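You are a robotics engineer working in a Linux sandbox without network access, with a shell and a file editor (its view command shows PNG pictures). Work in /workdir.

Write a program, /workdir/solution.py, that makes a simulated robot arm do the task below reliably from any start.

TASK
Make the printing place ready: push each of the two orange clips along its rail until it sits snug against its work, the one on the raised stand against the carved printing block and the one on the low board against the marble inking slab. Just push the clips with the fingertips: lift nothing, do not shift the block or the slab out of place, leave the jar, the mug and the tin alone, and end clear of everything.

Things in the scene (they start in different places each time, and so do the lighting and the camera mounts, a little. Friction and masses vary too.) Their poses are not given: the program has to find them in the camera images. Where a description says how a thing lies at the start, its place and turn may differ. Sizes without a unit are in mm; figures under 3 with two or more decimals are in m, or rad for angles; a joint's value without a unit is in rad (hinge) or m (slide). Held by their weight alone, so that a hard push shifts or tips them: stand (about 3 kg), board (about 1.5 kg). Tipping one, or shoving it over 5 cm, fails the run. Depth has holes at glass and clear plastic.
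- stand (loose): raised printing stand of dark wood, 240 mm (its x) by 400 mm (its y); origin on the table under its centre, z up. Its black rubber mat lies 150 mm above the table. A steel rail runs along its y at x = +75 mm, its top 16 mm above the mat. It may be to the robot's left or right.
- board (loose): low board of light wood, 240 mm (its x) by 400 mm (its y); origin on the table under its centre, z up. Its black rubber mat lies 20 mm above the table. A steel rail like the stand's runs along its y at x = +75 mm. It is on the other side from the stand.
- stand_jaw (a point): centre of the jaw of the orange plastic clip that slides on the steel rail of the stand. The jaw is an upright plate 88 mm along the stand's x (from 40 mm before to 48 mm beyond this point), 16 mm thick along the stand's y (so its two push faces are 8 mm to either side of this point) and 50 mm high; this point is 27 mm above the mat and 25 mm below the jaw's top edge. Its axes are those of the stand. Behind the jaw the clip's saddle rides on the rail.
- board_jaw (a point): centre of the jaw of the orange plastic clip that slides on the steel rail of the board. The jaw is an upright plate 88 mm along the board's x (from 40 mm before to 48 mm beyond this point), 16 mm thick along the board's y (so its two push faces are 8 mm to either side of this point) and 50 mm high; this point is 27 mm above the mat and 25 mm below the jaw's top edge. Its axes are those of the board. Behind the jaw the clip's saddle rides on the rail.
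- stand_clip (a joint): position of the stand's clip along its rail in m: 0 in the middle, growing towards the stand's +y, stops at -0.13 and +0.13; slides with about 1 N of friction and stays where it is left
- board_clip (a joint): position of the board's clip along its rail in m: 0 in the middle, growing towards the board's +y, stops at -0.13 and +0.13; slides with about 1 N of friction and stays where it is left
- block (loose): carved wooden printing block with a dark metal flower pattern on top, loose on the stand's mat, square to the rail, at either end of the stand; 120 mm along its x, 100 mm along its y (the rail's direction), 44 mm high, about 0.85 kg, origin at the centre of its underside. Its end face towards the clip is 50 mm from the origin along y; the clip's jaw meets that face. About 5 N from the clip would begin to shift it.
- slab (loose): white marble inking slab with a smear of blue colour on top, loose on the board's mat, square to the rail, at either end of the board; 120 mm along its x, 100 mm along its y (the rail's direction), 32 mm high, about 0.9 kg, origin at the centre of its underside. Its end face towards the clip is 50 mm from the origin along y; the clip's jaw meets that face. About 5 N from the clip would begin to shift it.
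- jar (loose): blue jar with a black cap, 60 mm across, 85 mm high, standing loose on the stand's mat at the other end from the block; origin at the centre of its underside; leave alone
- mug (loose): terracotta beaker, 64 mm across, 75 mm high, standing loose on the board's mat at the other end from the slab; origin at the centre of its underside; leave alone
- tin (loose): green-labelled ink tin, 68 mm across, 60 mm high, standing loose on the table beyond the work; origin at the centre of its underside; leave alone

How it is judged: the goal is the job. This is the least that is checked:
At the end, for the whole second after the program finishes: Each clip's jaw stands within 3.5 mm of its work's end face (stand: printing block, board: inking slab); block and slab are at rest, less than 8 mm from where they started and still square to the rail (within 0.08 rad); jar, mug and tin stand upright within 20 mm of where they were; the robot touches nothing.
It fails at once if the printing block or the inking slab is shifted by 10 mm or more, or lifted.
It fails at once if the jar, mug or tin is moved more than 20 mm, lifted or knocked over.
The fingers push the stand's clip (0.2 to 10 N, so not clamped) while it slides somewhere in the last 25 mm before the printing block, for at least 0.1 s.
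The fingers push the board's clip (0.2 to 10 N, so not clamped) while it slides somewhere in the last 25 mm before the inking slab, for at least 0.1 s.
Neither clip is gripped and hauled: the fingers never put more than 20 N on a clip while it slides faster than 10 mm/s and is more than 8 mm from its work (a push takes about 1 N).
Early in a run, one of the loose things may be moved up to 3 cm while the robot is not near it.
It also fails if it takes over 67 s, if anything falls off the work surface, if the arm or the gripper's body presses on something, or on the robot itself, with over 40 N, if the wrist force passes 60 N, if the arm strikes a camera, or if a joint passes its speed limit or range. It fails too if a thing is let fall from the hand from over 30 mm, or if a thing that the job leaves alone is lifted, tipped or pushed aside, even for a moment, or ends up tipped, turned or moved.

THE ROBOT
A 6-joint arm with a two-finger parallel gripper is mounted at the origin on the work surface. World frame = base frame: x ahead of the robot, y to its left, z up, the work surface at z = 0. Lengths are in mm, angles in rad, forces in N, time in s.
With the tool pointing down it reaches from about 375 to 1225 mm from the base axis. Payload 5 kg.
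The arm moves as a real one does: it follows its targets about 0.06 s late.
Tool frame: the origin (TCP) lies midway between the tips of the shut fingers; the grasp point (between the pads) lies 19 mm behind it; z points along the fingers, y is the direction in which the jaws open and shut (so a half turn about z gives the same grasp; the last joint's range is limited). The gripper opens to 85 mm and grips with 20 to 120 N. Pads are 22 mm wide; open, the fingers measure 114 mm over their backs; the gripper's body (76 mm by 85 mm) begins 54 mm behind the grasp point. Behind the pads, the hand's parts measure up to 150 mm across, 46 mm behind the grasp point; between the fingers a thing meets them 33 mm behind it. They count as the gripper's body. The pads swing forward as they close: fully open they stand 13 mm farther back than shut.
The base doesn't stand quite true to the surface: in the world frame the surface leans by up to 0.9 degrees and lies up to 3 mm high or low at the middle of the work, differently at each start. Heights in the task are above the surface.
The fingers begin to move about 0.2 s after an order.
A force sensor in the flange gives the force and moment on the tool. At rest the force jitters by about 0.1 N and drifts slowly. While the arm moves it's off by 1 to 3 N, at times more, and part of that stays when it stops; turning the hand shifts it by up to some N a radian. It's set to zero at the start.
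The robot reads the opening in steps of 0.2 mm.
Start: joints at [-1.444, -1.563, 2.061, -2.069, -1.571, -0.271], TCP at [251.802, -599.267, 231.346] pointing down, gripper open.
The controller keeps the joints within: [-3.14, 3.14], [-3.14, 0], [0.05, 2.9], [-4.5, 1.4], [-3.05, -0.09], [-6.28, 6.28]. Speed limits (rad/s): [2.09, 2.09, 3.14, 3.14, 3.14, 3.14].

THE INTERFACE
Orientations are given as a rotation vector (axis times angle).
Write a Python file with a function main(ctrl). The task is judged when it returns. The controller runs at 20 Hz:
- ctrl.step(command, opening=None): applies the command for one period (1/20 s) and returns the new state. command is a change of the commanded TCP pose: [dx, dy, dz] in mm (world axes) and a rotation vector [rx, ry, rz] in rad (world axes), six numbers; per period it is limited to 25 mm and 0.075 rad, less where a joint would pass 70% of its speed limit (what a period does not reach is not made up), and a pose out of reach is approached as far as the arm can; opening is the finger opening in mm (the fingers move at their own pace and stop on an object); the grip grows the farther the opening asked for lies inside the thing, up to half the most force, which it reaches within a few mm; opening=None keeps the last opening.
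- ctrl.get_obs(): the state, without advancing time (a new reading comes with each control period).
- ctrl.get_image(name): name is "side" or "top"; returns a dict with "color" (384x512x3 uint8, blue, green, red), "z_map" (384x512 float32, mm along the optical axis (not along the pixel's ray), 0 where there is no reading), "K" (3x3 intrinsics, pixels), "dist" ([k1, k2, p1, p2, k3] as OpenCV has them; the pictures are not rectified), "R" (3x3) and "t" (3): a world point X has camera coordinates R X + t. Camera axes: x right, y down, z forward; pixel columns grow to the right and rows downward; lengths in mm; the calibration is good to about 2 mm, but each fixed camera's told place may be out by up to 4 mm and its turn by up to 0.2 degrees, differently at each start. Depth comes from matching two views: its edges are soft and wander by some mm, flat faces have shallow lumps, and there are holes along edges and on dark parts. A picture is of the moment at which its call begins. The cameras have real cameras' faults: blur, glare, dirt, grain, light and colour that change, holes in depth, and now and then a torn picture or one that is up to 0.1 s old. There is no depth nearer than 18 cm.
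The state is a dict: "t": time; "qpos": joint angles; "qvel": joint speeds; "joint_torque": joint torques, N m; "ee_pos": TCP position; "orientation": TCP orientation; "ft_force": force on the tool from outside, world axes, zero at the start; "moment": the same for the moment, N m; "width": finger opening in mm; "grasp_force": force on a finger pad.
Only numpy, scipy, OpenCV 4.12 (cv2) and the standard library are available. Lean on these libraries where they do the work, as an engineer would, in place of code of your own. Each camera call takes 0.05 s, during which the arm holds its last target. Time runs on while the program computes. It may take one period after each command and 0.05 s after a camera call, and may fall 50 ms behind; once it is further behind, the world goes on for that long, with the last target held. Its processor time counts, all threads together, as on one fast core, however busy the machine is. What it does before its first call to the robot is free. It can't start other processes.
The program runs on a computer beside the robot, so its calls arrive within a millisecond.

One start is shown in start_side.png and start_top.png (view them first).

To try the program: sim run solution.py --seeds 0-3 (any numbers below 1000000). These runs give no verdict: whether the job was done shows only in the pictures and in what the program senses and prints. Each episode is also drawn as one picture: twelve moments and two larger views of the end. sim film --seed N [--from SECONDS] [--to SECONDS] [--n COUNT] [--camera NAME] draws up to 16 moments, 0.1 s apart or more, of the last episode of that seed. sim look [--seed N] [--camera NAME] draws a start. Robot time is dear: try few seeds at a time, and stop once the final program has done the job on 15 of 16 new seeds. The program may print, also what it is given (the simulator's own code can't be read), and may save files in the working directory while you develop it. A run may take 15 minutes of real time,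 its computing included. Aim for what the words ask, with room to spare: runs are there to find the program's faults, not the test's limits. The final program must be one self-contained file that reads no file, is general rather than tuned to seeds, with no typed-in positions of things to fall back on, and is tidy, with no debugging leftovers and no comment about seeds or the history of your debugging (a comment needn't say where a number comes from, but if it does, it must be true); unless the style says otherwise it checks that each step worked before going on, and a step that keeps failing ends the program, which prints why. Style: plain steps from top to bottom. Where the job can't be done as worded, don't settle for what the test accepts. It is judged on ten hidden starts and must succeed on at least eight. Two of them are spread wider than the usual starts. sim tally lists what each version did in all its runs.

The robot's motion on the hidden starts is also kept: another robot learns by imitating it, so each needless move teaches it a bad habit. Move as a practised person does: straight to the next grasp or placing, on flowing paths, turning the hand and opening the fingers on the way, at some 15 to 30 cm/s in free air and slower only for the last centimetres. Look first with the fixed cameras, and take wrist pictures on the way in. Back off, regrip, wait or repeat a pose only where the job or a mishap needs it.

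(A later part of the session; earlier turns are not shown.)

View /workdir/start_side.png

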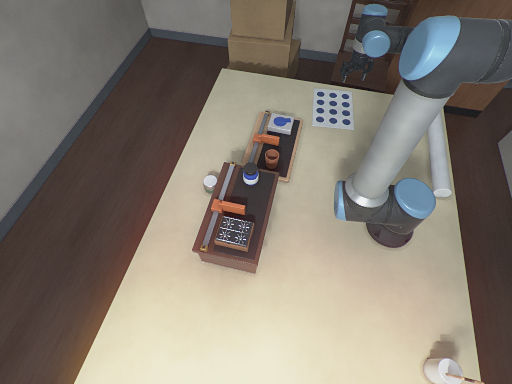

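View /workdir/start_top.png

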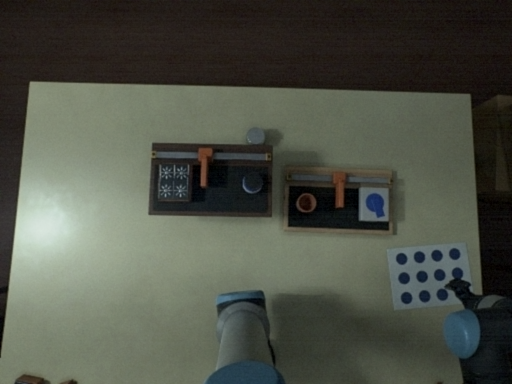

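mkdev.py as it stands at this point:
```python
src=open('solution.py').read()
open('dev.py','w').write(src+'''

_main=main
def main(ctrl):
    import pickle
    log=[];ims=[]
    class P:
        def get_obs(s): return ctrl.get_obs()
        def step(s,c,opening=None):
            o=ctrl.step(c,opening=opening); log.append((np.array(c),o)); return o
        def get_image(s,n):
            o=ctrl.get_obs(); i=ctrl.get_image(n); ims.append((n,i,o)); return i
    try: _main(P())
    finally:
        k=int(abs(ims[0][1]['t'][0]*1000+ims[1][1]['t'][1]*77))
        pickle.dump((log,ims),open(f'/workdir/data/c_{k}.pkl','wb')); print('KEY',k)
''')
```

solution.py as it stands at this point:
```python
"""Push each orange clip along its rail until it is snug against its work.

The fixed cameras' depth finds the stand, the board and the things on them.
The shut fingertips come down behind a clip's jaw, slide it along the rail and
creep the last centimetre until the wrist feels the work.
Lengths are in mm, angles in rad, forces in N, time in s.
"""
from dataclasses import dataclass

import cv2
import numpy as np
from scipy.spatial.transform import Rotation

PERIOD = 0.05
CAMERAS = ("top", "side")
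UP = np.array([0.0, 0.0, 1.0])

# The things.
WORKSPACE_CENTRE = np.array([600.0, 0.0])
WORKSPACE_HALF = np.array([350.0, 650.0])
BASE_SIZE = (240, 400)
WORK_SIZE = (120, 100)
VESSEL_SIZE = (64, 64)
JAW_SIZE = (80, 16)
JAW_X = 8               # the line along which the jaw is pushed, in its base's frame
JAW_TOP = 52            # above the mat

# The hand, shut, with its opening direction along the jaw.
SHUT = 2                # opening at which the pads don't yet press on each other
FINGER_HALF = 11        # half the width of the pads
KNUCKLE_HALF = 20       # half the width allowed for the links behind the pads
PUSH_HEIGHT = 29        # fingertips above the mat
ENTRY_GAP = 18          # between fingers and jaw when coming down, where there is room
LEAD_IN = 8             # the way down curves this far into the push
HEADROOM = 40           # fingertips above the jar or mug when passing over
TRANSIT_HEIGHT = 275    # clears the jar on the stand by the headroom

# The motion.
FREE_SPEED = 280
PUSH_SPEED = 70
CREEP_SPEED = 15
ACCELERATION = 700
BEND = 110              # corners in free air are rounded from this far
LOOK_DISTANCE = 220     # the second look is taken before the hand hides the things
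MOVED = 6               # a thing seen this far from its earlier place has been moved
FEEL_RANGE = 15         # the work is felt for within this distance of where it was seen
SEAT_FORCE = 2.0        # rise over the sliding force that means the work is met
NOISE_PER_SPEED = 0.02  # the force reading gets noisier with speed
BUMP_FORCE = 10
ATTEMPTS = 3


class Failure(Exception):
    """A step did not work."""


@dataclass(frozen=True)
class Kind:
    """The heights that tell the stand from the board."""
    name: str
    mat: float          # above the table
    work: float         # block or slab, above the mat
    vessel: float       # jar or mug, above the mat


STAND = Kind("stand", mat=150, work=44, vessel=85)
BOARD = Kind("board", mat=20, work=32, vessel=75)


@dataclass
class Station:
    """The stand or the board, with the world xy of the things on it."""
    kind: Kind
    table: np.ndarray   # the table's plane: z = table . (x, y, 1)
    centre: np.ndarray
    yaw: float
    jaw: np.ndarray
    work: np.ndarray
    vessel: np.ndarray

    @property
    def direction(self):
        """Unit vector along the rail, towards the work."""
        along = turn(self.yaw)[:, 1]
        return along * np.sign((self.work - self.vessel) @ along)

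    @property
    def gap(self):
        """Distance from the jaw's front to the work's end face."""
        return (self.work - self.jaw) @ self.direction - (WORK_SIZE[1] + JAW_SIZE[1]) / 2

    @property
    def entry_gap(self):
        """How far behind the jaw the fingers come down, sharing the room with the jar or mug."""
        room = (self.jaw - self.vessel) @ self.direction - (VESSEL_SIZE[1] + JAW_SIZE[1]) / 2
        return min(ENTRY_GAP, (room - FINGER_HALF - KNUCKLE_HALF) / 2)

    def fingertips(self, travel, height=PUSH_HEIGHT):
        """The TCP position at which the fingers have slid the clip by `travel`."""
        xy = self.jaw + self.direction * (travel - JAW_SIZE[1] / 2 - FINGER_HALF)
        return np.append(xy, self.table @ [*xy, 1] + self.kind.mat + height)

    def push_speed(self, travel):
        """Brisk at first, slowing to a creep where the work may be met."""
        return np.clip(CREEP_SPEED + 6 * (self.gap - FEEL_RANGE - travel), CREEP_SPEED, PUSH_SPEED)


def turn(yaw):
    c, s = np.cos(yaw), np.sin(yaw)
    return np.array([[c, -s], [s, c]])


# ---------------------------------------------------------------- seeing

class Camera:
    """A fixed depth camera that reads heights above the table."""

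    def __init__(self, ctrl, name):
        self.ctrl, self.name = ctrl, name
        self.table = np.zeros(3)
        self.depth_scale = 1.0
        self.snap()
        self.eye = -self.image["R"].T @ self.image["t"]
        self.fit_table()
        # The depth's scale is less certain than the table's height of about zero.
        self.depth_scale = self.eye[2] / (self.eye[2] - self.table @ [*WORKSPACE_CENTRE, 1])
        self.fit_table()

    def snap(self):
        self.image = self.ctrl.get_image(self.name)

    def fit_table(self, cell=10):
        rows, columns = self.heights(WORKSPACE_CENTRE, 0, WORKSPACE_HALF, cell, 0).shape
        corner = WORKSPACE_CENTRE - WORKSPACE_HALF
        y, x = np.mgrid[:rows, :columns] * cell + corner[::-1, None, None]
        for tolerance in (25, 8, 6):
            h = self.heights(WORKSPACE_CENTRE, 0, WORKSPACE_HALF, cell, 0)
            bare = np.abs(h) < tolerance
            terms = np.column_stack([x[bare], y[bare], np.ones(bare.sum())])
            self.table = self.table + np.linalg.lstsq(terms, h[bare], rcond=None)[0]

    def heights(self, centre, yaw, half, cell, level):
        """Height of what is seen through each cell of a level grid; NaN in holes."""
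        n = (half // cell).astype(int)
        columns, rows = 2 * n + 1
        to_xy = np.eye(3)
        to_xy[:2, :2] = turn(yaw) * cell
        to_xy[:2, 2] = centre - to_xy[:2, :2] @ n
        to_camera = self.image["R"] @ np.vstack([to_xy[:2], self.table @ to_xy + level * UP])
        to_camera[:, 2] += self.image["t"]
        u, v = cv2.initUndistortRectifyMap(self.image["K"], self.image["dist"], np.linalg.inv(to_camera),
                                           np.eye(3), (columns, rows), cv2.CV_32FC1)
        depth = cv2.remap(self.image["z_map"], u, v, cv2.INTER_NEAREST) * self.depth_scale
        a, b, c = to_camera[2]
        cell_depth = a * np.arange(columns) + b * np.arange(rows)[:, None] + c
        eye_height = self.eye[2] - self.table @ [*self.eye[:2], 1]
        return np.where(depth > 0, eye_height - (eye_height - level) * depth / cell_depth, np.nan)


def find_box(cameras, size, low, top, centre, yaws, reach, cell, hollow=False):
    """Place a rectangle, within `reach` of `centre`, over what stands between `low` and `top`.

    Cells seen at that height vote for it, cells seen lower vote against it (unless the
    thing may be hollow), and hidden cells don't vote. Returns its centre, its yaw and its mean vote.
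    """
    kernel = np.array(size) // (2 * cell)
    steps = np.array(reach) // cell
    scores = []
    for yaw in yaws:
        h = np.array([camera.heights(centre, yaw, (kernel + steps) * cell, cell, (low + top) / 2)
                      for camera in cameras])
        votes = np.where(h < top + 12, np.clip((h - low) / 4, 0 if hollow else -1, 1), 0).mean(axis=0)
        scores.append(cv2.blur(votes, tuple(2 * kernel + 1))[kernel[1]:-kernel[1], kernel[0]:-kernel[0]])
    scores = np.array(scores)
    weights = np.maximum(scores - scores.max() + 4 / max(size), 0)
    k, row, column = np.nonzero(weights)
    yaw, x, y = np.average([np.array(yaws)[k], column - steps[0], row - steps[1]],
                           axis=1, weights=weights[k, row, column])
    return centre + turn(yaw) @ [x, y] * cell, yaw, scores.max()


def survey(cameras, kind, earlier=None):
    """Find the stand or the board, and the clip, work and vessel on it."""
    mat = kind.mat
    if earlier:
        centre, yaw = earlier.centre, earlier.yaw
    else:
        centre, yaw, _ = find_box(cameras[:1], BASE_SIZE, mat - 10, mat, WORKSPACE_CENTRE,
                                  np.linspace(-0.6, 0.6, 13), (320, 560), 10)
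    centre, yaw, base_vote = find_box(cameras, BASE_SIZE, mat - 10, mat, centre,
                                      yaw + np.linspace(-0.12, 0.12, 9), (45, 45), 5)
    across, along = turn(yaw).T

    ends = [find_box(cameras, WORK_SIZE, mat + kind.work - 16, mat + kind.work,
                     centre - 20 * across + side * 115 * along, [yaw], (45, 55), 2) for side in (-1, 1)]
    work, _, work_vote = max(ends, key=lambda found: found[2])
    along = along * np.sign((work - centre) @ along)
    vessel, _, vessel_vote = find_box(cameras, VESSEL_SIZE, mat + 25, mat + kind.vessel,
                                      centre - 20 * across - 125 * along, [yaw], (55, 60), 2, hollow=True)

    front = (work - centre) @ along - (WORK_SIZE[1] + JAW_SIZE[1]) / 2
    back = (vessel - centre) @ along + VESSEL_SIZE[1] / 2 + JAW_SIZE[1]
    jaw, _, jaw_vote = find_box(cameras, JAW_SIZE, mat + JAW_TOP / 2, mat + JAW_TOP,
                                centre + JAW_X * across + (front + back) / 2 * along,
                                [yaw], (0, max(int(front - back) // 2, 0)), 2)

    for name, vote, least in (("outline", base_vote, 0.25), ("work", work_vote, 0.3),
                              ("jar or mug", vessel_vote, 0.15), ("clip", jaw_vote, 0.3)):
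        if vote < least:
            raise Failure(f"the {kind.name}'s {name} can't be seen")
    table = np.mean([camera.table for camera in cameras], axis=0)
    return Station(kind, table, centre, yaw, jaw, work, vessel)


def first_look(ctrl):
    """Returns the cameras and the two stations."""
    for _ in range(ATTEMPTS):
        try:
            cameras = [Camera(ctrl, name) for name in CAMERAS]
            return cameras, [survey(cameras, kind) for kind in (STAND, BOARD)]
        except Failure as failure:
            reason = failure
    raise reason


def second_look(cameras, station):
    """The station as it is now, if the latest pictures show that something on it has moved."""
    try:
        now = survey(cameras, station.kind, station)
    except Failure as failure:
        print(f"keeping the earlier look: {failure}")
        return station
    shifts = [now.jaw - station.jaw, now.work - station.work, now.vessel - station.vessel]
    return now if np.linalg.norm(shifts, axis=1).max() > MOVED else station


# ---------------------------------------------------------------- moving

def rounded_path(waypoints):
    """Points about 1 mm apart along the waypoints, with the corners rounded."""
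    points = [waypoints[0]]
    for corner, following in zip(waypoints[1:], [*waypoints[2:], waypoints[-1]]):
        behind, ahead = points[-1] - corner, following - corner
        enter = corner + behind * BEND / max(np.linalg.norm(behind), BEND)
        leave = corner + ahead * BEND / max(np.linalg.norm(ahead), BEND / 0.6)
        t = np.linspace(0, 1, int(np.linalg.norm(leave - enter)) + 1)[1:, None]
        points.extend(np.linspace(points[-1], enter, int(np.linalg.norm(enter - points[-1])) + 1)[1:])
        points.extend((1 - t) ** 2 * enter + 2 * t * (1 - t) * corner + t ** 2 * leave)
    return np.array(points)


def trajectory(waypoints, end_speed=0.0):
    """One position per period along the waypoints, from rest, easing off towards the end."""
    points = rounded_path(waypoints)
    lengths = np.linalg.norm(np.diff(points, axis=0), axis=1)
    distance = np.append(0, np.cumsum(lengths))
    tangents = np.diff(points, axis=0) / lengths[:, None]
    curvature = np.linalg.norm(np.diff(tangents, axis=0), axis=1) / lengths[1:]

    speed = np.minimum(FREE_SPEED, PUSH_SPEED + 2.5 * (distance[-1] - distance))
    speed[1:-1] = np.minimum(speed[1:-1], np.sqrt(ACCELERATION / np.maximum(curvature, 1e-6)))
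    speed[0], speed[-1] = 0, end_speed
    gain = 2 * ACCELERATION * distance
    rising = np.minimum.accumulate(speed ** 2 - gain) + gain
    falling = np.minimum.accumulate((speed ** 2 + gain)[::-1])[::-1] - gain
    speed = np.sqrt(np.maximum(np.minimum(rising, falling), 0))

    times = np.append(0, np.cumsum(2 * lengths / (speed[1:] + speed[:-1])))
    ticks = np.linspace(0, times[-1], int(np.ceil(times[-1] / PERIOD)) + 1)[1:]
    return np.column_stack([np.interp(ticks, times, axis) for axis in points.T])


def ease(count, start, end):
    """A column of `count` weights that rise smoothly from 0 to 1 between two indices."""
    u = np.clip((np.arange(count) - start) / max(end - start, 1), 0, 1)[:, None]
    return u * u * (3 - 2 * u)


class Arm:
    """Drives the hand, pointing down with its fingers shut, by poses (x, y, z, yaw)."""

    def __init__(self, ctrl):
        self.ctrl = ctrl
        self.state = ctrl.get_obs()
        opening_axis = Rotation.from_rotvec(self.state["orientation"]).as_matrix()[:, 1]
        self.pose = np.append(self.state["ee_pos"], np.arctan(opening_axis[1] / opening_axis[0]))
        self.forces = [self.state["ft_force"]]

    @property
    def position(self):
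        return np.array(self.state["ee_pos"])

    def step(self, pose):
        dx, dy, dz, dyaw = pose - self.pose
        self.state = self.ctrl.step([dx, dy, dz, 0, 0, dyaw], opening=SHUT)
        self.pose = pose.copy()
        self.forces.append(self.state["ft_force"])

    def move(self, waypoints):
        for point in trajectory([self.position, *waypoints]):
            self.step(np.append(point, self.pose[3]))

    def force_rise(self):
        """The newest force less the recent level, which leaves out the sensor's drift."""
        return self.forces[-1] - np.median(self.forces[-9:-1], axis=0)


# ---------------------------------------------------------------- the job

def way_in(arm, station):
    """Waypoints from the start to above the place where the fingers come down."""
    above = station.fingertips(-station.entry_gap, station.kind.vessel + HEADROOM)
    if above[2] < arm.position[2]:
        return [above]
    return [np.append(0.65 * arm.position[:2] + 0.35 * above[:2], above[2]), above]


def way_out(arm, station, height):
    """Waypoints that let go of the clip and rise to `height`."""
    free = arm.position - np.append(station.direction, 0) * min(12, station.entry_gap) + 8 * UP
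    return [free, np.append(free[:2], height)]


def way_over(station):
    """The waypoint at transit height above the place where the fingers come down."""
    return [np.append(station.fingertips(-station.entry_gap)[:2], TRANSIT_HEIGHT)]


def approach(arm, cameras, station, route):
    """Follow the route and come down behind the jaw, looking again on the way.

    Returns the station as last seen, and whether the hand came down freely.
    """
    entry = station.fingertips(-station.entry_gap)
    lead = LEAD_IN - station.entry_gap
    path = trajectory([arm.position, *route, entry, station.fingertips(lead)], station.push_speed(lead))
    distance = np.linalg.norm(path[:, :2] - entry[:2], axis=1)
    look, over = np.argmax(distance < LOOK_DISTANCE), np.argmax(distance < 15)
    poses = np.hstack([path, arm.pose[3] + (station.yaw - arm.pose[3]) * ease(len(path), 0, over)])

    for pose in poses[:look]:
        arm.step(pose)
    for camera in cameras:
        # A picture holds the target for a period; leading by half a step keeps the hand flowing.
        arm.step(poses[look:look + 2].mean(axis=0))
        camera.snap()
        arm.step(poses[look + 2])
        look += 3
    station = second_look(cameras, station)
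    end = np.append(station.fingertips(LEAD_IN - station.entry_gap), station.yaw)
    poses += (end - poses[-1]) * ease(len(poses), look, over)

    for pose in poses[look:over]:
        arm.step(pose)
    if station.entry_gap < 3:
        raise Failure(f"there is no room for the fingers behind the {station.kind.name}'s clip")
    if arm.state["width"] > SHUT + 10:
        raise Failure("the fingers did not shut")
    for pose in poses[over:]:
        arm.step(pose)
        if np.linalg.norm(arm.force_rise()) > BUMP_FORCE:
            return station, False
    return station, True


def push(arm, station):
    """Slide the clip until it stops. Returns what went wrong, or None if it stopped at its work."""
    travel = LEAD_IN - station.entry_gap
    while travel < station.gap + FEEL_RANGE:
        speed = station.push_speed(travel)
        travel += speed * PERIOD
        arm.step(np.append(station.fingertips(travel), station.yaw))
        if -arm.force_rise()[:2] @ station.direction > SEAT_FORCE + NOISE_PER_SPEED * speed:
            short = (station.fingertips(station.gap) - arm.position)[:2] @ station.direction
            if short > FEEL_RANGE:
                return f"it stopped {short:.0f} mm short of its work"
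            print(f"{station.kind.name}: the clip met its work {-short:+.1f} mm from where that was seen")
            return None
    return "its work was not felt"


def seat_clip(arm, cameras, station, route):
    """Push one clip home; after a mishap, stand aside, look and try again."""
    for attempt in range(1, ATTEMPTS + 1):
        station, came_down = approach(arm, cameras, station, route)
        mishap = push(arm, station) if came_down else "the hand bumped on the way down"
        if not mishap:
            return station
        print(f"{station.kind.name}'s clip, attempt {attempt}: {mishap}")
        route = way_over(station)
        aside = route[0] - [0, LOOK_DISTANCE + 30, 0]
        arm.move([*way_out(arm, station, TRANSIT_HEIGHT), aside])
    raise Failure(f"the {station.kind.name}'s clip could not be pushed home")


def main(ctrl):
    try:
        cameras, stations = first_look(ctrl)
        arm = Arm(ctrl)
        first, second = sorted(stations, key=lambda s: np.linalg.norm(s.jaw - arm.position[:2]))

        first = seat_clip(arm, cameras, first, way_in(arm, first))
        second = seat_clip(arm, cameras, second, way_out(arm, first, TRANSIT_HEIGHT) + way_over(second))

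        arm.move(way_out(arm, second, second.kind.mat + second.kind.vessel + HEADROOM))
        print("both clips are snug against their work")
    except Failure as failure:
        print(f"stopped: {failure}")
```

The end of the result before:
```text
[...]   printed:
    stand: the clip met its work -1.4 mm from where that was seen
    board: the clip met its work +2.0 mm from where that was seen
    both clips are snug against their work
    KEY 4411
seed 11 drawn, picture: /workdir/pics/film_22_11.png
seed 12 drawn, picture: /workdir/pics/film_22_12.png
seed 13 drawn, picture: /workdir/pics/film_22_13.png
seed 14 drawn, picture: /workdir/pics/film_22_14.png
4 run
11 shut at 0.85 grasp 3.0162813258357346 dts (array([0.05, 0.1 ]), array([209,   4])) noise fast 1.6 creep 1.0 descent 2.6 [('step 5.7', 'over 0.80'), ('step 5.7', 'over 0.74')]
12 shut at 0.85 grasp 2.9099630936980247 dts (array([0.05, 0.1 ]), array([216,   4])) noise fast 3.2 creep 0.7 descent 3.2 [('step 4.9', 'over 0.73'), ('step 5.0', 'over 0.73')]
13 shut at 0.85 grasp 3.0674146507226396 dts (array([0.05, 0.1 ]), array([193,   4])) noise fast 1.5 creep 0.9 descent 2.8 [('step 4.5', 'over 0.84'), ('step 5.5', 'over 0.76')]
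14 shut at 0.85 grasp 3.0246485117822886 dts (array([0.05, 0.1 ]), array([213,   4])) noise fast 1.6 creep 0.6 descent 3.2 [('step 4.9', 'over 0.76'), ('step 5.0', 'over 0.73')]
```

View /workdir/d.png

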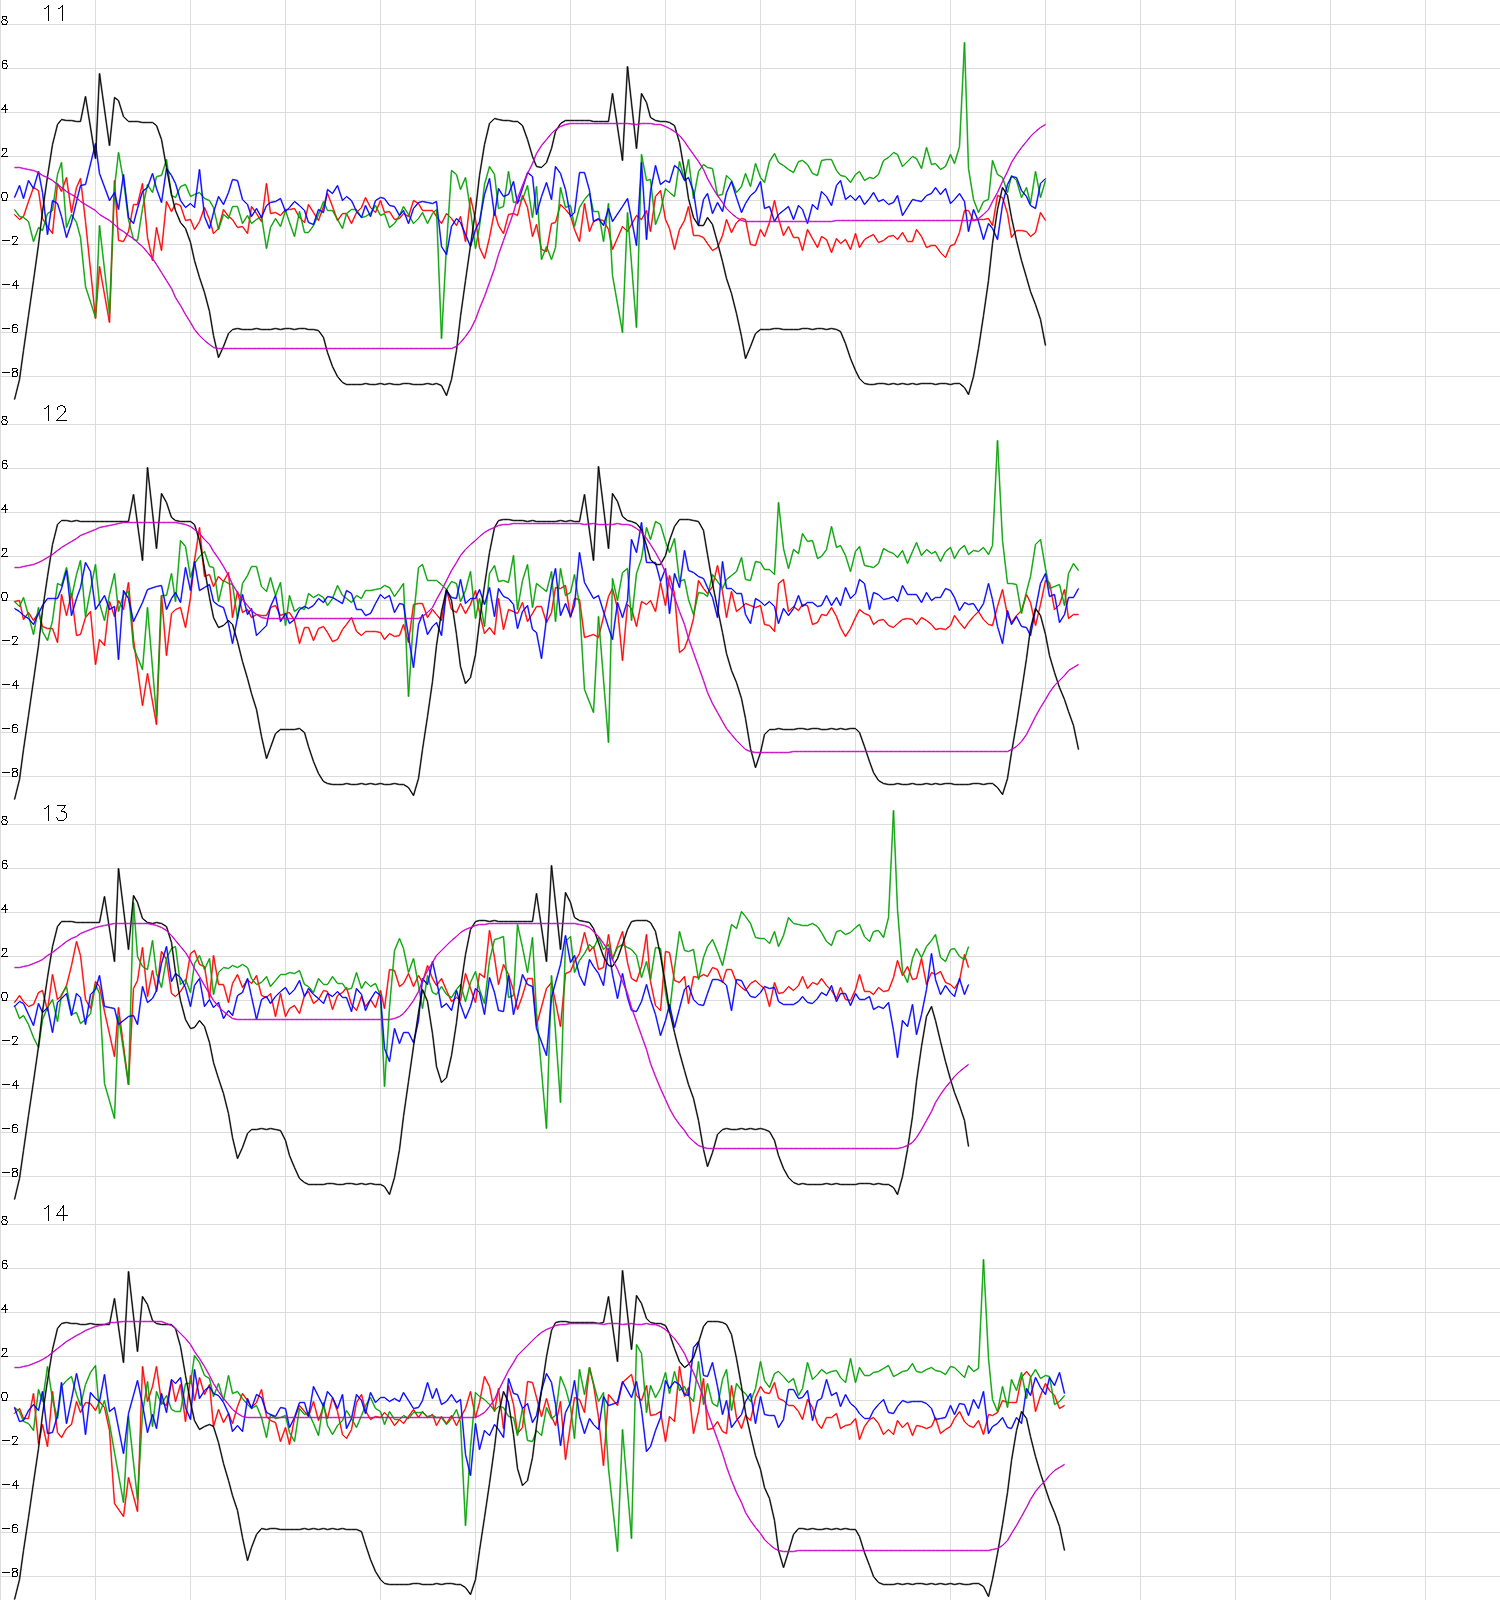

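```bash
cd /workdir; python3 - <<'E'
s=open('solution.py').read()
a='''        if -arm.force_rise()[:2] @ station.direction > SEAT'''
assert a in s
s=s.replace(a,'''        if travel < FEEL_RANGE and speed > CREEP_SPEED:
            continue  # the tap of the fingers meeting the jaw is not the work
'''+a)
open('solution.py','w').write(s)
E
python3 mkdev.py
sed 's/i=ctrl.get_image(n); /i=ctrl.get_image(n); i=dict(i,t=i["t"]+i["R"]@np.array([14,24*(1 if i["t"][2]>0 else -1),0])*(len(ims)<2)); /' dev.py > dev_shift.py
sed 's/log.append((np.array(c),o)); return o/log.append((np.array(c),o)); return dict(o,ft_force=o["ft_force"]+np.array([0,5,0])*(len(log)==68))/' dev.py > dev_jam.py
sim run dev_shift.py --seeds 5-6; sim run dev_jam.py --seeds 0
```

```text
seed 5: ran (11.7 s)
  peaks (forces smoothed over 0.04 s; joint_speed as a share of its limit): {'wrist_N': 7.1, 'joint_speed': 0.42}
  printed:
    stand: the clip met its work -1.9 mm from where that was seen
    board: the clip met its work +2.7 mm from where that was seen
    both clips are snug against their work
    KEY 7765
seed 6: ran (12.0 s)
  peaks (forces smoothed over 0.04 s; joint_speed as a share of its limit): {'wrist_N': 7.01, 'joint_speed': 0.37}
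  printed:
    board: the clip met its work -1.7 mm from where that was seen
    stand: the clip met its work +1.2 mm from where that was seen
    both clips are snug against their work
    KEY 24965
seed 5 drawn, picture: /workdir/pics/film_24_5.png
seed 6 drawn, picture: /workdir/pics/film_24_6.png
2 run
seed 0: ran (17.25 s)
  peaks (forces smoothed over 0.04 s; joint_speed as a share of its limit): {'wrist_N': 7.23, 'joint_speed': 0.35}
  printed:
    board's clip, attempt 1: it stopped 55 mm short of its work
    board: the clip met its work +3.4 mm from where that was seen
    stand: the clip met its work -1.1 mm from where that was seen
    both clips are snug against their work
    KEY 9237
seed 0 drawn, picture: /workdir/pics/film_25_0.png
1 run
```

```bash
cd /workdir; sed -n 1,215p solution.py; sim run solution.py --seeds 100-107
```

```text
"""Push each orange clip along its rail until it is snug against its work.

The fixed cameras' depth finds the stand, the board and the things on them.
The shut fingertips come down behind a clip's jaw, slide it along the rail and
creep the last centimetre until the wrist feels the work.
Lengths are in mm, angles in rad, forces in N, time in s.
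"""
from dataclasses import dataclass

import cv2
import numpy as np
from scipy.spatial.transform import Rotation

PERIOD = 0.05
CAMERAS = ("top", "side")
UP = np.array([0.0, 0.0, 1.0])

# The things.
WORKSPACE_CENTRE = np.array([600.0, 0.0])
WORKSPACE_HALF = np.array([350.0, 650.0])
BASE_SIZE = (240, 400)
WORK_SIZE = (120, 100)
VESSEL_SIZE = (64, 64)
JAW_SIZE = (80, 16)
JAW_X = 8               # the line along which the jaw is pushed, in its base's frame
JAW_TOP = 52            # above the mat

# The hand, shut, with its opening direction along the jaw.
SHUT = 2                # opening at which the pads don't yet press on each other
FINGER_HALF = 11        # half the width of the pads
KNUCKLE_HALF = 20       # half the width allowed for the links behind the pads
PUSH_HEIGHT = 29        # fingertips above the mat
ENTRY_GAP = 18          # between fingers and jaw when coming down, where there is room
LEAD_IN = 8             # the way down curves this far into the push
HEADROOM = 40           # fingertips above the jar or mug when passing over
TRANSIT_HEIGHT = 275    # clears the jar on the stand by the headroom

# The motion.
FREE_SPEED = 280
PUSH_SPEED = 70
CREEP_SPEED = 15
ACCELERATION = 700
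BEND = 110              # corners in free air are rounded from this far
LOOK_DISTANCE = 220     # the second look is taken before the hand hides the things
MOVED = 6               # a thing seen this far from its earlier place has been moved
FEEL_RANGE = 15         # the work is felt for within this distance of where it was seen
SEAT_FORCE = 2.0        # rise over the sliding force that means the work is met
NOISE_PER_SPEED = 0.02  # the force reading gets noisier with speed
BUMP_FORCE = 10
ATTEMPTS = 3


class Failure(Exception):
    """A step did not work."""


@dataclass(frozen=True)
class Kind:
    """The heights that tell the stand from the board."""
    name: str
    mat: float          # above the table
    work: float         # block or slab, above the mat
    vessel: float       # jar or mug, above the mat


STAND = Kind("stand", mat=150, work=44, vessel=85)
BOARD = Kind("board", mat=20, work=32, vessel=75)


@dataclass
class Station:
    """The stand or the board, with the world xy of the things on it."""
    kind: Kind
    table: np.ndarray   # the table's plane: z = table . (x, y, 1)
    centre: np.ndarray
    yaw: float
    jaw: np.ndarray
    work: np.ndarray
    vessel: np.ndarray

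    @property
    def direction(self):
        """Unit vector along the rail, towards the work."""
        along = turn(self.yaw)[:, 1]
        return along * np.sign((self.work - self.vessel) @ along)

    @property
    def gap(self):
        """Distance from the jaw's front to the work's end face."""
        return (self.work - self.jaw) @ self.direction - (WORK_SIZE[1] + JAW_SIZE[1]) / 2

    @property
    def entry_gap(self):
        """How far behind the jaw the fingers come down, sharing the room with the jar or mug."""
        room = (self.jaw - self.vessel) @ self.direction - (VESSEL_SIZE[1] + JAW_SIZE[1]) / 2
        return min(ENTRY_GAP, (room - FINGER_HALF - KNUCKLE_HALF) / 2)

    def fingertips(self, travel, height=PUSH_HEIGHT):
        """The TCP position at which the fingers have slid the clip by `travel`."""
        xy = self.jaw + self.direction * (travel - JAW_SIZE[1] / 2 - FINGER_HALF)
        return np.append(xy, self.table @ [*xy, 1] + self.kind.mat + height)

    def push_speed(self, travel):
        """Brisk at first, slowing to a creep where the work may be met."""
        return np.clip(CREEP_SPEED + 6 * (self.gap - FEEL_RANGE - travel), CREEP_SPEED, PUSH_SPEED)


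def turn(yaw):
    c, s = np.cos(yaw), np.sin(yaw)
    return np.array([[c, -s], [s, c]])


# ---------------------------------------------------------------- seeing

class Camera:
    """A fixed depth camera that reads heights above the table."""

    def __init__(self, ctrl, name):
        self.ctrl, self.name = ctrl, name
        self.table = np.zeros(3)
        self.depth_scale = 1.0
        self.snap()
        self.eye = -self.image["R"].T @ self.image["t"]
        self.fit_table()
        # The depth's scale is less certain than the table's height of about zero.
        self.depth_scale = self.eye[2] / (self.eye[2] - self.table @ [*WORKSPACE_CENTRE, 1])
        self.fit_table()

    def snap(self):
        self.image = self.ctrl.get_image(self.name)

    def fit_table(self, cell=10):
        rows, columns = self.heights(WORKSPACE_CENTRE, 0, WORKSPACE_HALF, cell, 0).shape
        corner = WORKSPACE_CENTRE - WORKSPACE_HALF
        y, x = np.mgrid[:rows, :columns] * cell + corner[::-1, None, None]
        for tolerance in (25, 8, 6):
            h = self.heights(WORKSPACE_CENTRE, 0, WORKSPACE_HALF, cell, 0)
            bare = np.abs(h) < tolerance
            terms = np.column_stack([x[bare], y[bare], np.ones(bare.sum())])
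            self.table = self.table + np.linalg.lstsq(terms, h[bare], rcond=None)[0]

    def heights(self, centre, yaw, half, cell, level):
        """Height of what is seen through each cell of a level grid; NaN in holes."""
        n = (half // cell).astype(int)
        columns, rows = 2 * n + 1
        to_xy = np.eye(3)
        to_xy[:2, :2] = turn(yaw) * cell
        to_xy[:2, 2] = centre - to_xy[:2, :2] @ n
        to_camera = self.image["R"] @ np.vstack([to_xy[:2], self.table @ to_xy + level * UP])
        to_camera[:, 2] += self.image["t"]
        u, v = cv2.initUndistortRectifyMap(self.image["K"], self.image["dist"], np.linalg.inv(to_camera),
                                           np.eye(3), (columns, rows), cv2.CV_32FC1)
        depth = cv2.remap(self.image["z_map"], u, v, cv2.INTER_NEAREST) * self.depth_scale
        a, b, c = to_camera[2]
        cell_depth = a * np.arange(columns) + b * np.arange(rows)[:, None] + c
        eye_height = self.eye[2] - self.table @ [*self.eye[:2], 1]
        return np.where(depth > 0, eye_height - (eye_height - level) * depth / cell_depth, np.nan)


def find_box(cameras, size, low, top, centre, yaws, reach, cell, hollow=False):
    """Place a rectangle, within `reach` of `centre`, over what stands between `low` and `top`.

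    Cells seen at that height vote for it, cells seen lower vote against it (unless the
    thing may be hollow), and hidden cells don't vote. Returns its centre, its yaw and its mean vote.
    """
    kernel = np.array(size) // (2 * cell)
    steps = np.array(reach) // cell
    scores = []
    for yaw in yaws:
        h = np.array([camera.heights(centre, yaw, (kernel + steps) * cell, cell, (low + top) / 2)
                      for camera in cameras])
        votes = np.where(h < top + 12, np.clip((h - low) / 4, 0 if hollow else -1, 1), 0).mean(axis=0)
        scores.append(cv2.blur(votes, tuple(2 * kernel + 1))[kernel[1]:-kernel[1], kernel[0]:-kernel[0]])
    scores = np.array(scores)
    weights = np.maximum(scores - scores.max() + 4 / max(size), 0)
    k, row, column = np.nonzero(weights)
    yaw, x, y = np.average([np.array(yaws)[k], column - steps[0], row - steps[1]],
                           axis=1, weights=weights[k, row, column])
    return centre + turn(yaw) @ [x, y] * cell, yaw, scores.max()


def survey(cameras, kind, earlier=None):
    """Find the stand or the board, and the clip, work and vessel on it."""
    mat = kind.mat
    if earlier:
        centre, yaw = earlier.centre, earlier.yaw
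    else:
        centre, yaw, _ = find_box(cameras[:1], BASE_SIZE, mat - 10, mat, WORKSPACE_CENTRE,
                                  np.linspace(-0.6, 0.6, 13), (320, 560), 10)
    centre, yaw, base_vote = find_box(cameras, BASE_SIZE, mat - 10, mat, centre,
                                      yaw + np.linspace(-0.12, 0.12, 9), (45, 45), 5)
    across, along = turn(yaw).T

    ends = [find_box(cameras, WORK_SIZE, mat + kind.work - 16, mat + kind.work,
                     centre - 20 * across + side * 115 * along, [yaw], (45, 55), 2) for side in (-1, 1)]
    work, _, work_vote = max(ends, key=lambda found: found[2])
    along = along * np.sign((work - centre) @ along)
    vessel, _, vessel_vote = find_box(cameras, VESSEL_SIZE, mat + 25, mat + kind.vessel,
                                      centre - 20 * across - 125 * along, [yaw], (55, 60), 2, hollow=True)

    front = (work - centre) @ along - (WORK_SIZE[1] + JAW_SIZE[1]) / 2
    back = (vessel - centre) @ along + VESSEL_SIZE[1] / 2 + JAW_SIZE[1]
    jaw, _, jaw_vote = find_box(cameras, JAW_SIZE, mat + JAW_TOP / 2, mat + JAW_TOP,
                                centre + JAW_X * across + (front + back) / 2 * along,
                                [yaw], (0, max(int(front - back) // 2, 0)), 2)

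    for name, vote, least in (("outline", base_vote, 0.25), ("work", work_vote, 0.3),
                              ("jar or mug", vessel_vote, 0.15), ("clip", jaw_vote, 0.3)):
        if vote < least:
            raise Failure(f"the {kind.name}'s {name} can't be seen")
    table = np.mean([camera.table for camera in cameras], axis=0)
    return Station(kind, table, centre, yaw, jaw, work, vessel)


def first_look(ctrl):
seed 100: ran (12.25 s)
  peaks (forces smoothed over 0.04 s; joint_speed as a share of its limit): {'wrist_N': 7.07, 'joint_speed': 0.29}
  printed:
    board: the clip met its work +2.7 mm from where that was seen
    stand: the clip met its work +1.5 mm from where that was seen
    both clips are snug against their work
seed 101: ran (13.4 s)
  peaks (forces smoothed over 0.04 s; joint_speed as a share of its limit): {'wrist_N': 7.06, 'joint_speed': 0.37}
  printed:
    stand: the clip met its work +3.2 mm from where that was seen
    board: the clip met its work -0.7 mm from where that was seen
    both clips are snug against their work
seed 102: ran (12.85 s)
  peaks (forces smoothed over 0.04 s; joint_speed as a share of its limit): {'wrist_N': 7.0, 'joint_speed': 0.35}
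  printed:
    board: the clip met its work +2.4 mm from where that was seen
    stand: the clip met its work -1.0 mm from where that was seen
    both clips are snug against their work
seed 103: ran (12.05 s)
  peaks (forces smoothed over 0.04 s; joint_speed as a share of its limit): {'wrist_N': 7.07, 'joint_speed': 0.32}
  printed:
    stand: the clip met its work -8.1 mm from where that was seen
    board: the clip met its work +8.0 mm from where that was seen
    both clips are snug against their work
seed 104: ran (11.65 s)
  peaks (forces smoothed over 0.04 s; joint_speed as a share of its limit): {'wrist_N': 7.04, 'joint_speed': 0.38}
  printed:
    board: the clip met its work -1.8 mm from where that was seen
    stand: the clip met its work +1.9 mm from where that was seen
    both clips are snug against their work
seed 105: ran (11.7 s)
  peaks (forces smoothed over 0.04 s; joint_speed as a share of its limit): {'wrist_N': 7.04, 'joint_speed': 0.36}
  printed:
    board: the clip met its work -2.7 mm from where that was seen
    stand: the clip met its work -2.6 mm from where that was seen
    both clips are snug against their work
seed 106: ran (12.7 s)
  peaks (forces smoothed over 0.04 s; joint_speed as a share of its limit): {'wrist_N': 7.03, 'joint_speed': 0.35}
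  printed:
    stand: the clip met its work +0.9 mm from where that was seen
    board: the clip met its work +2.6 mm from where that was seen
    both clips are snug against their work
seed 107: ran (12.1 s)
  peaks (forces smoothed over 0.04 s; joint_speed as a share of its limit): {'wrist_N': 7.05, 'joint_speed': 0.4}
  printed:
    board: the clip met its work -0.5 mm from where that was seen
    stand: the clip met its work +3.9 mm from where that was seen
    both clips are snug against their work
seed 100 drawn, picture: /workdir/pics/film_33_100.png
seed 101 drawn, picture: /workdir/pics/film_33_101.png
seed 102 drawn, picture: /workdir/pics/film_33_102.png
seed 103 drawn, picture: /workdir/pics/film_33_103.png
seed 104 drawn, picture: /workdir/pics/film_33_104.png
seed 105 drawn, picture: /workdir/pics/film_33_105.png
seed 106 drawn, picture: /workdir/pics/film_33_106.png
seed 107 drawn, picture: /workdir/pics/film_33_107.png
8 run
```

```bash
cd /workdir; sim run solution.py --seeds 108-115 | grep -v drawn; sim tally | tail -4
python3 - <<'E'
import cv2,glob,numpy as np
for n,rng in enumerate((range(100,108),range(108,116))):
    T=[]
    for s in rng:
        im=cv2.imread(glob.glob(f'pics/film_*_{s}.png')[0])[675:]
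        t=np.hstack([im[130:340,90:520],im[90:390,700:960][45:255]])
        t=np.hstack([cv2.resize(im[130:330,90:520],(645,300),interpolation=cv2.INTER_CUBIC),im[90:390,700:960]])
        cv2.putText(t,str(s),(5,20),0,.7,(0,0,255),2);T.append(t)
    cv2.imwrite(f'e{n}.png',np.vstack([np.hstack(T[i:i+2]) for i in range(0,8,2)]))
E
```

View /workdir/e0.png

View /workdir/e1.png

```text
seed 108: ran (12.0 s)
  peaks (forces smoothed over 0.04 s; joint_speed as a share of its limit): {'wrist_N': 7.06, 'joint_speed': 0.39}
  printed:
    board: the clip met its work +3.5 mm from where that was seen
    stand: the clip met its work -0.0 mm from where that was seen
    both clips are snug against their work
seed 109: ran (12.75 s)
  peaks (forces smoothed over 0.04 s; joint_speed as a share of its limit): {'wrist_N': 7.05, 'joint_speed': 0.42}
  printed:
    stand: the clip met its work +0.5 mm from where that was seen
    board: the clip met its work +4.0 mm from where that was seen
    both clips are snug against their work
seed 110: ran (11.8 s)
  peaks (forces smoothed over 0.04 s; joint_speed as a share of its limit): {'wrist_N': 7.12, 'joint_speed': 0.38}
  printed:
    stand: the clip met its work +3.3 mm from where that was seen
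    board: the clip met its work +2.9 mm from where that was seen
    both clips are snug against their work
seed 111: ran (12.0 s)
  peaks (forces smoothed over 0.04 s; joint_speed as a share of its limit): {'wrist_N': 7.13, 'joint_speed': 0.37}
  printed:
    board: the clip met its work -4.7 mm from where that was seen
    stand: the clip met its work -1.8 mm from where that was seen
    both clips are snug against their work
seed 112: ran (12.65 s)
  peaks (forces smoothed over 0.04 s; joint_speed as a share of its limit): {'wrist_N': 7.0, 'joint_speed': 0.36}
  printed:
    board: the clip met its work +1.5 mm from where that was seen
    stand: the clip met its work +2.0 mm from where that was seen
    both clips are snug against their work
seed 113: ran (12.15 s)
  peaks (forces smoothed over 0.04 s; joint_speed as a share of its limit): {'wrist_N': 7.08, 'joint_speed': 0.38}
  printed:
    board: the clip met its work +1.5 mm from where that was seen
    stand: the clip met its work +2.6 mm from where that was seen
    both clips are snug against their work
seed 114: ran (12.3 s)
  peaks (forces smoothed over 0.04 s; joint_speed as a share of its limit): {'wrist_N': 6.98, 'joint_speed': 0.34}
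  printed:
    stand: the clip met its work +1.8 mm from where that was seen
    board: the clip met its work -3.5 mm from where that was seen
    both clips are snug against their work
seed 115: ran (12.3 s)
  peaks (forces smoothed over 0.04 s; joint_speed as a share of its limit): {'wrist_N': 7.54, 'joint_speed': 0.39}
  printed:
    stand: the clip met its work +3.5 mm from where that was seen
    board: the clip met its work -0.0 mm from where that was seen
    both clips are snug against their work
8 run
version 4, dev.py: 4 runs, on seeds 11-14; peak wrist force 7 N, highest fall 0 mm, largest shift of a thing to be left alone 1 mm
version 5, dev_shift.py: 2 runs, on seeds 5-6; peak wrist force 7 N, highest fall 0 mm, largest shift of a thing to be left alone 1 mm
version 6, dev_jam.py: 1 runs, on seeds 0; peak wrist force 7 N, highest fall 0 mm, largest shift of a thing to be left alone 1 mm
version 7, solution.py as it stands: 16 runs, on seeds 100-115; peak wrist force 8 N, highest fall 0 mm, largest shift of a thing to be left alone 1 mm
```

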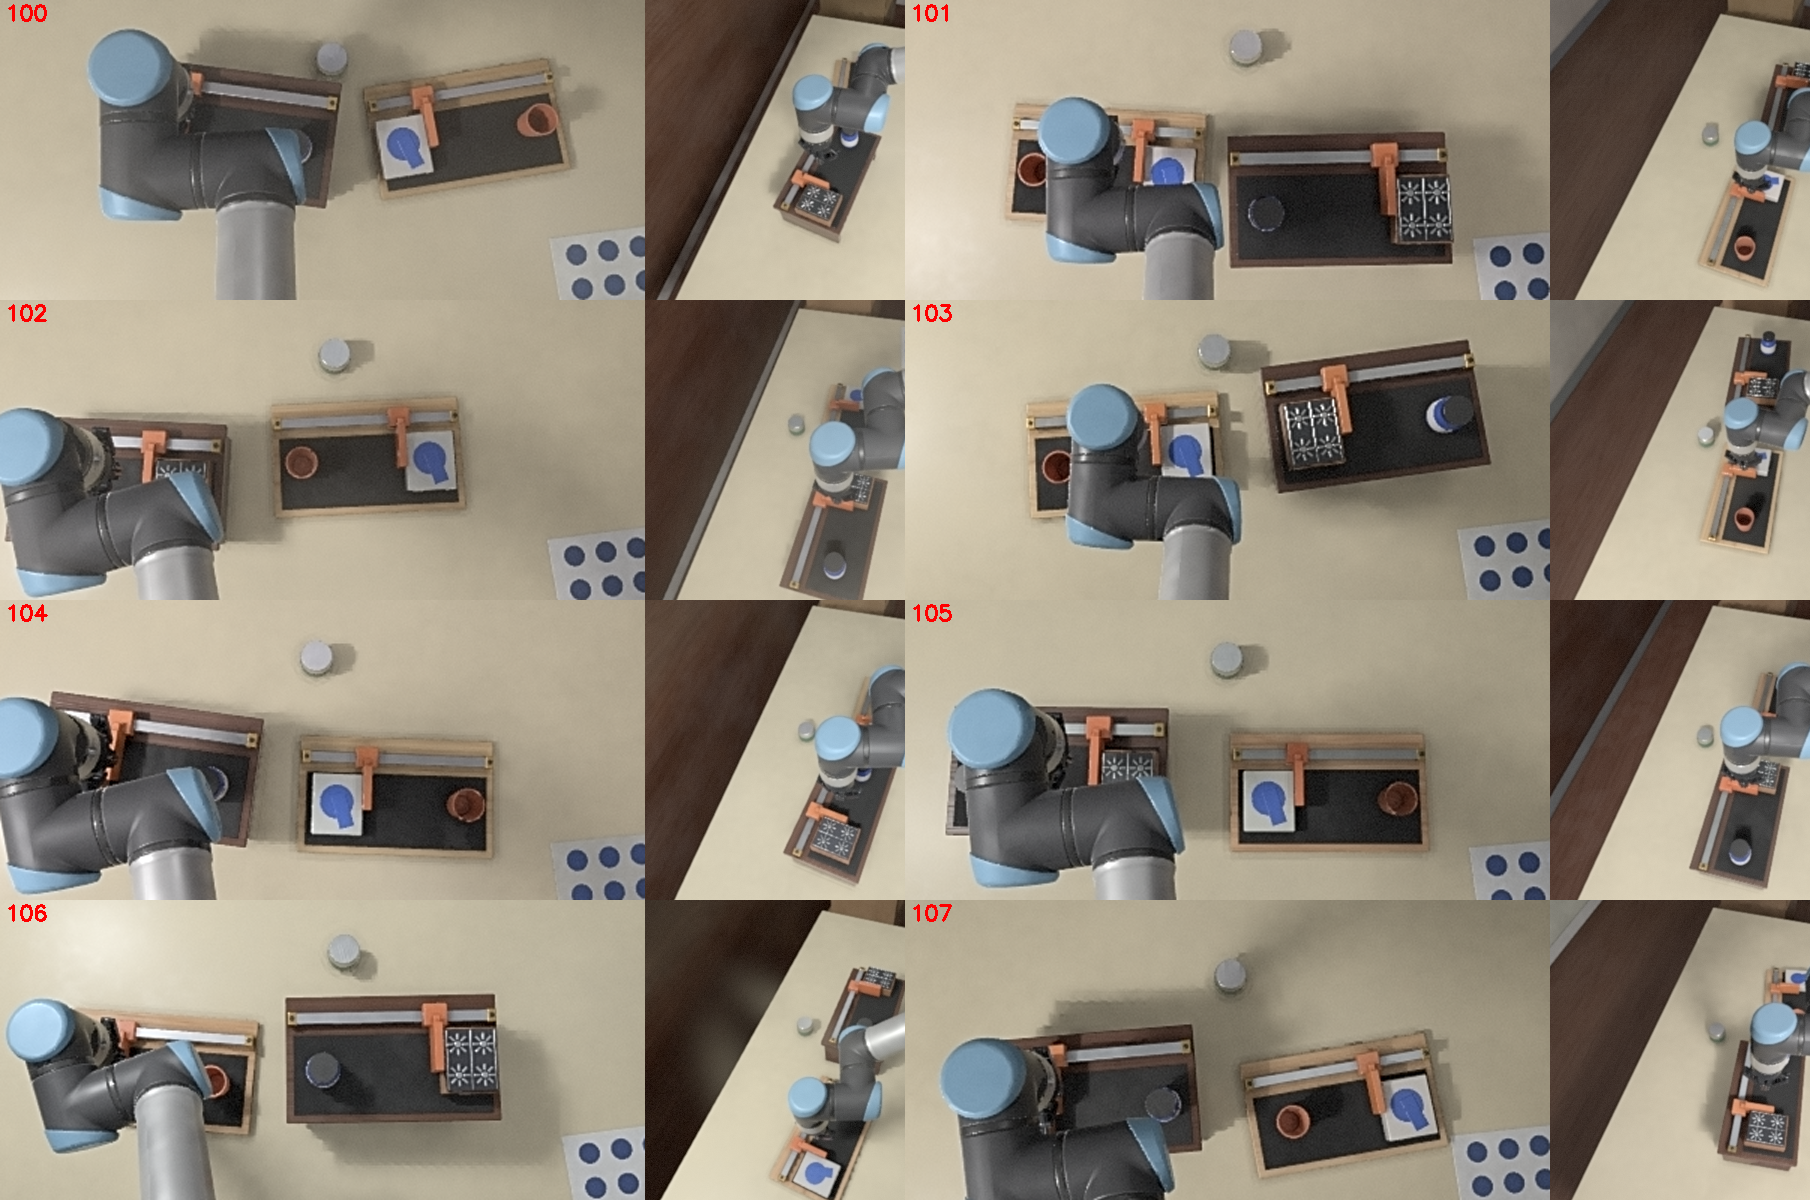

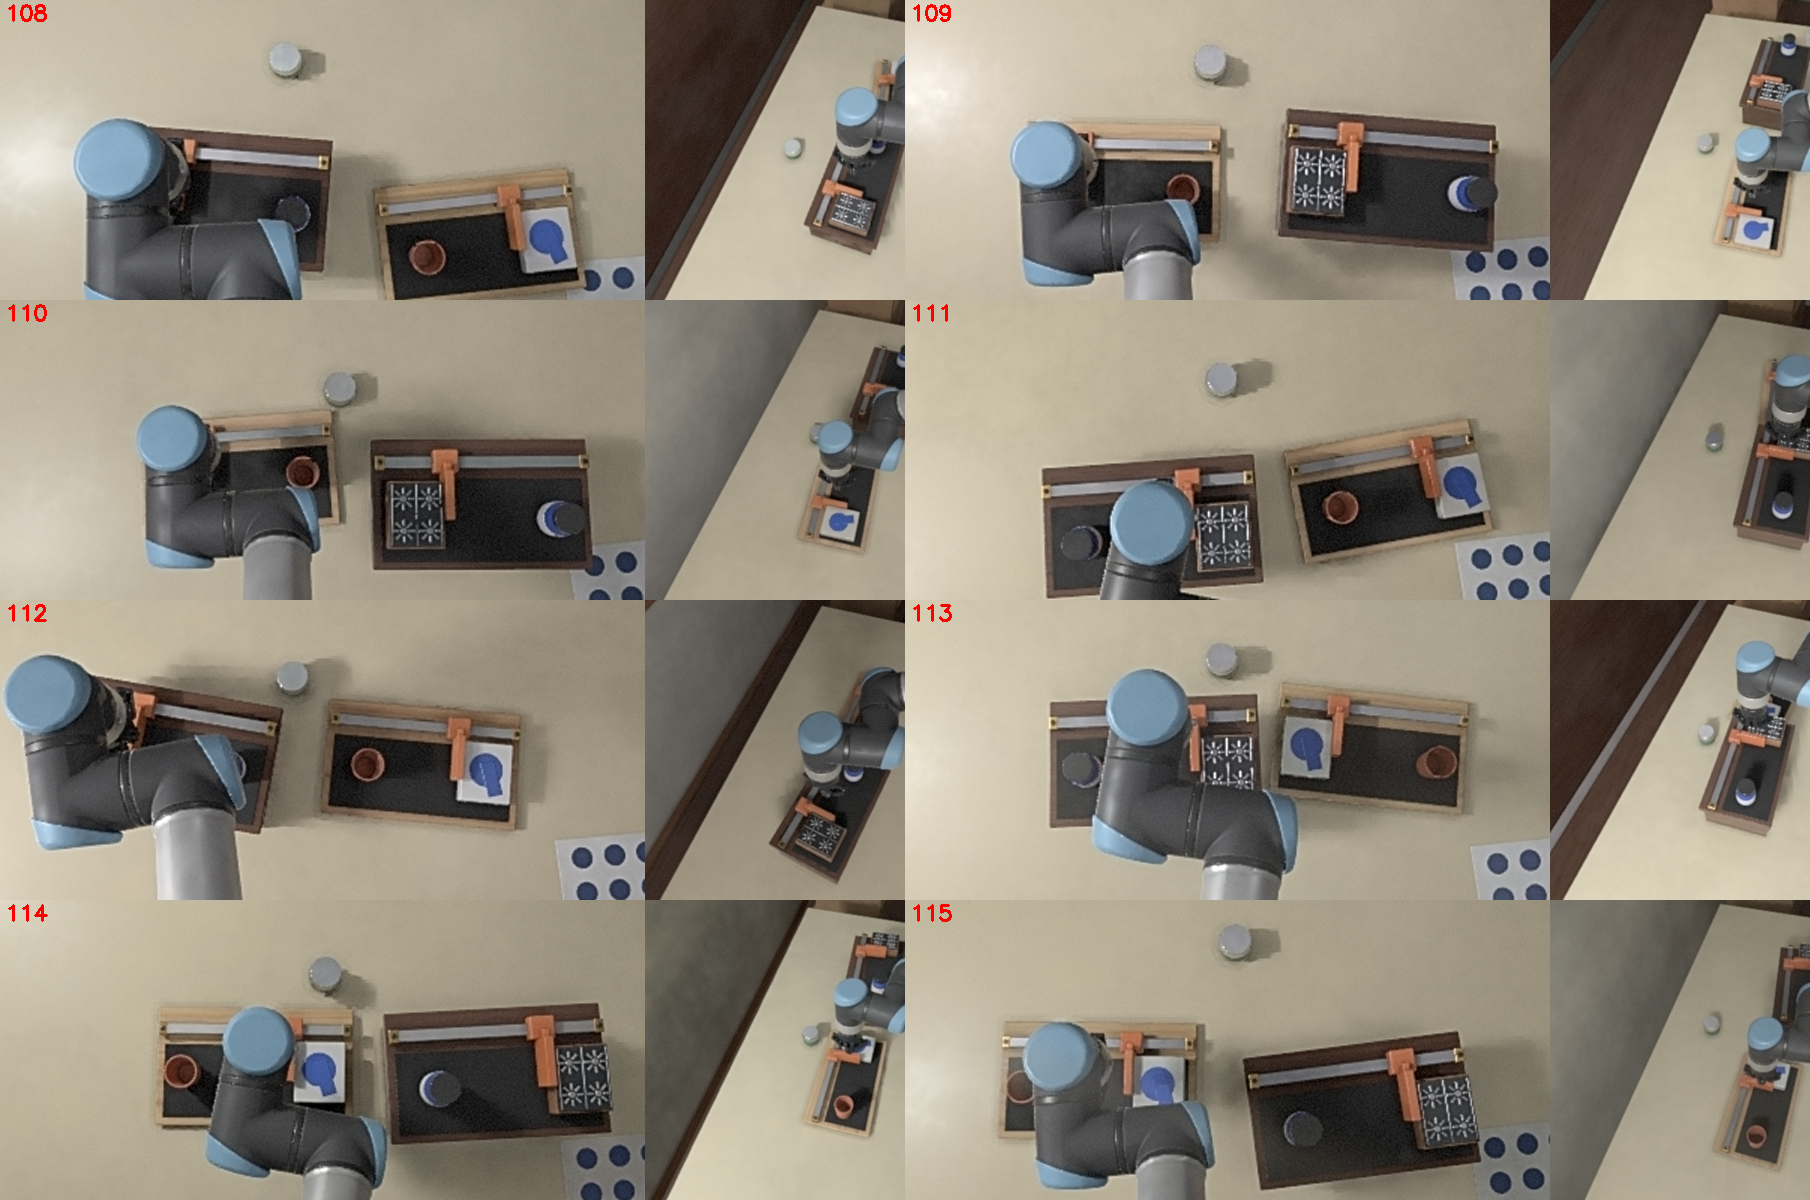

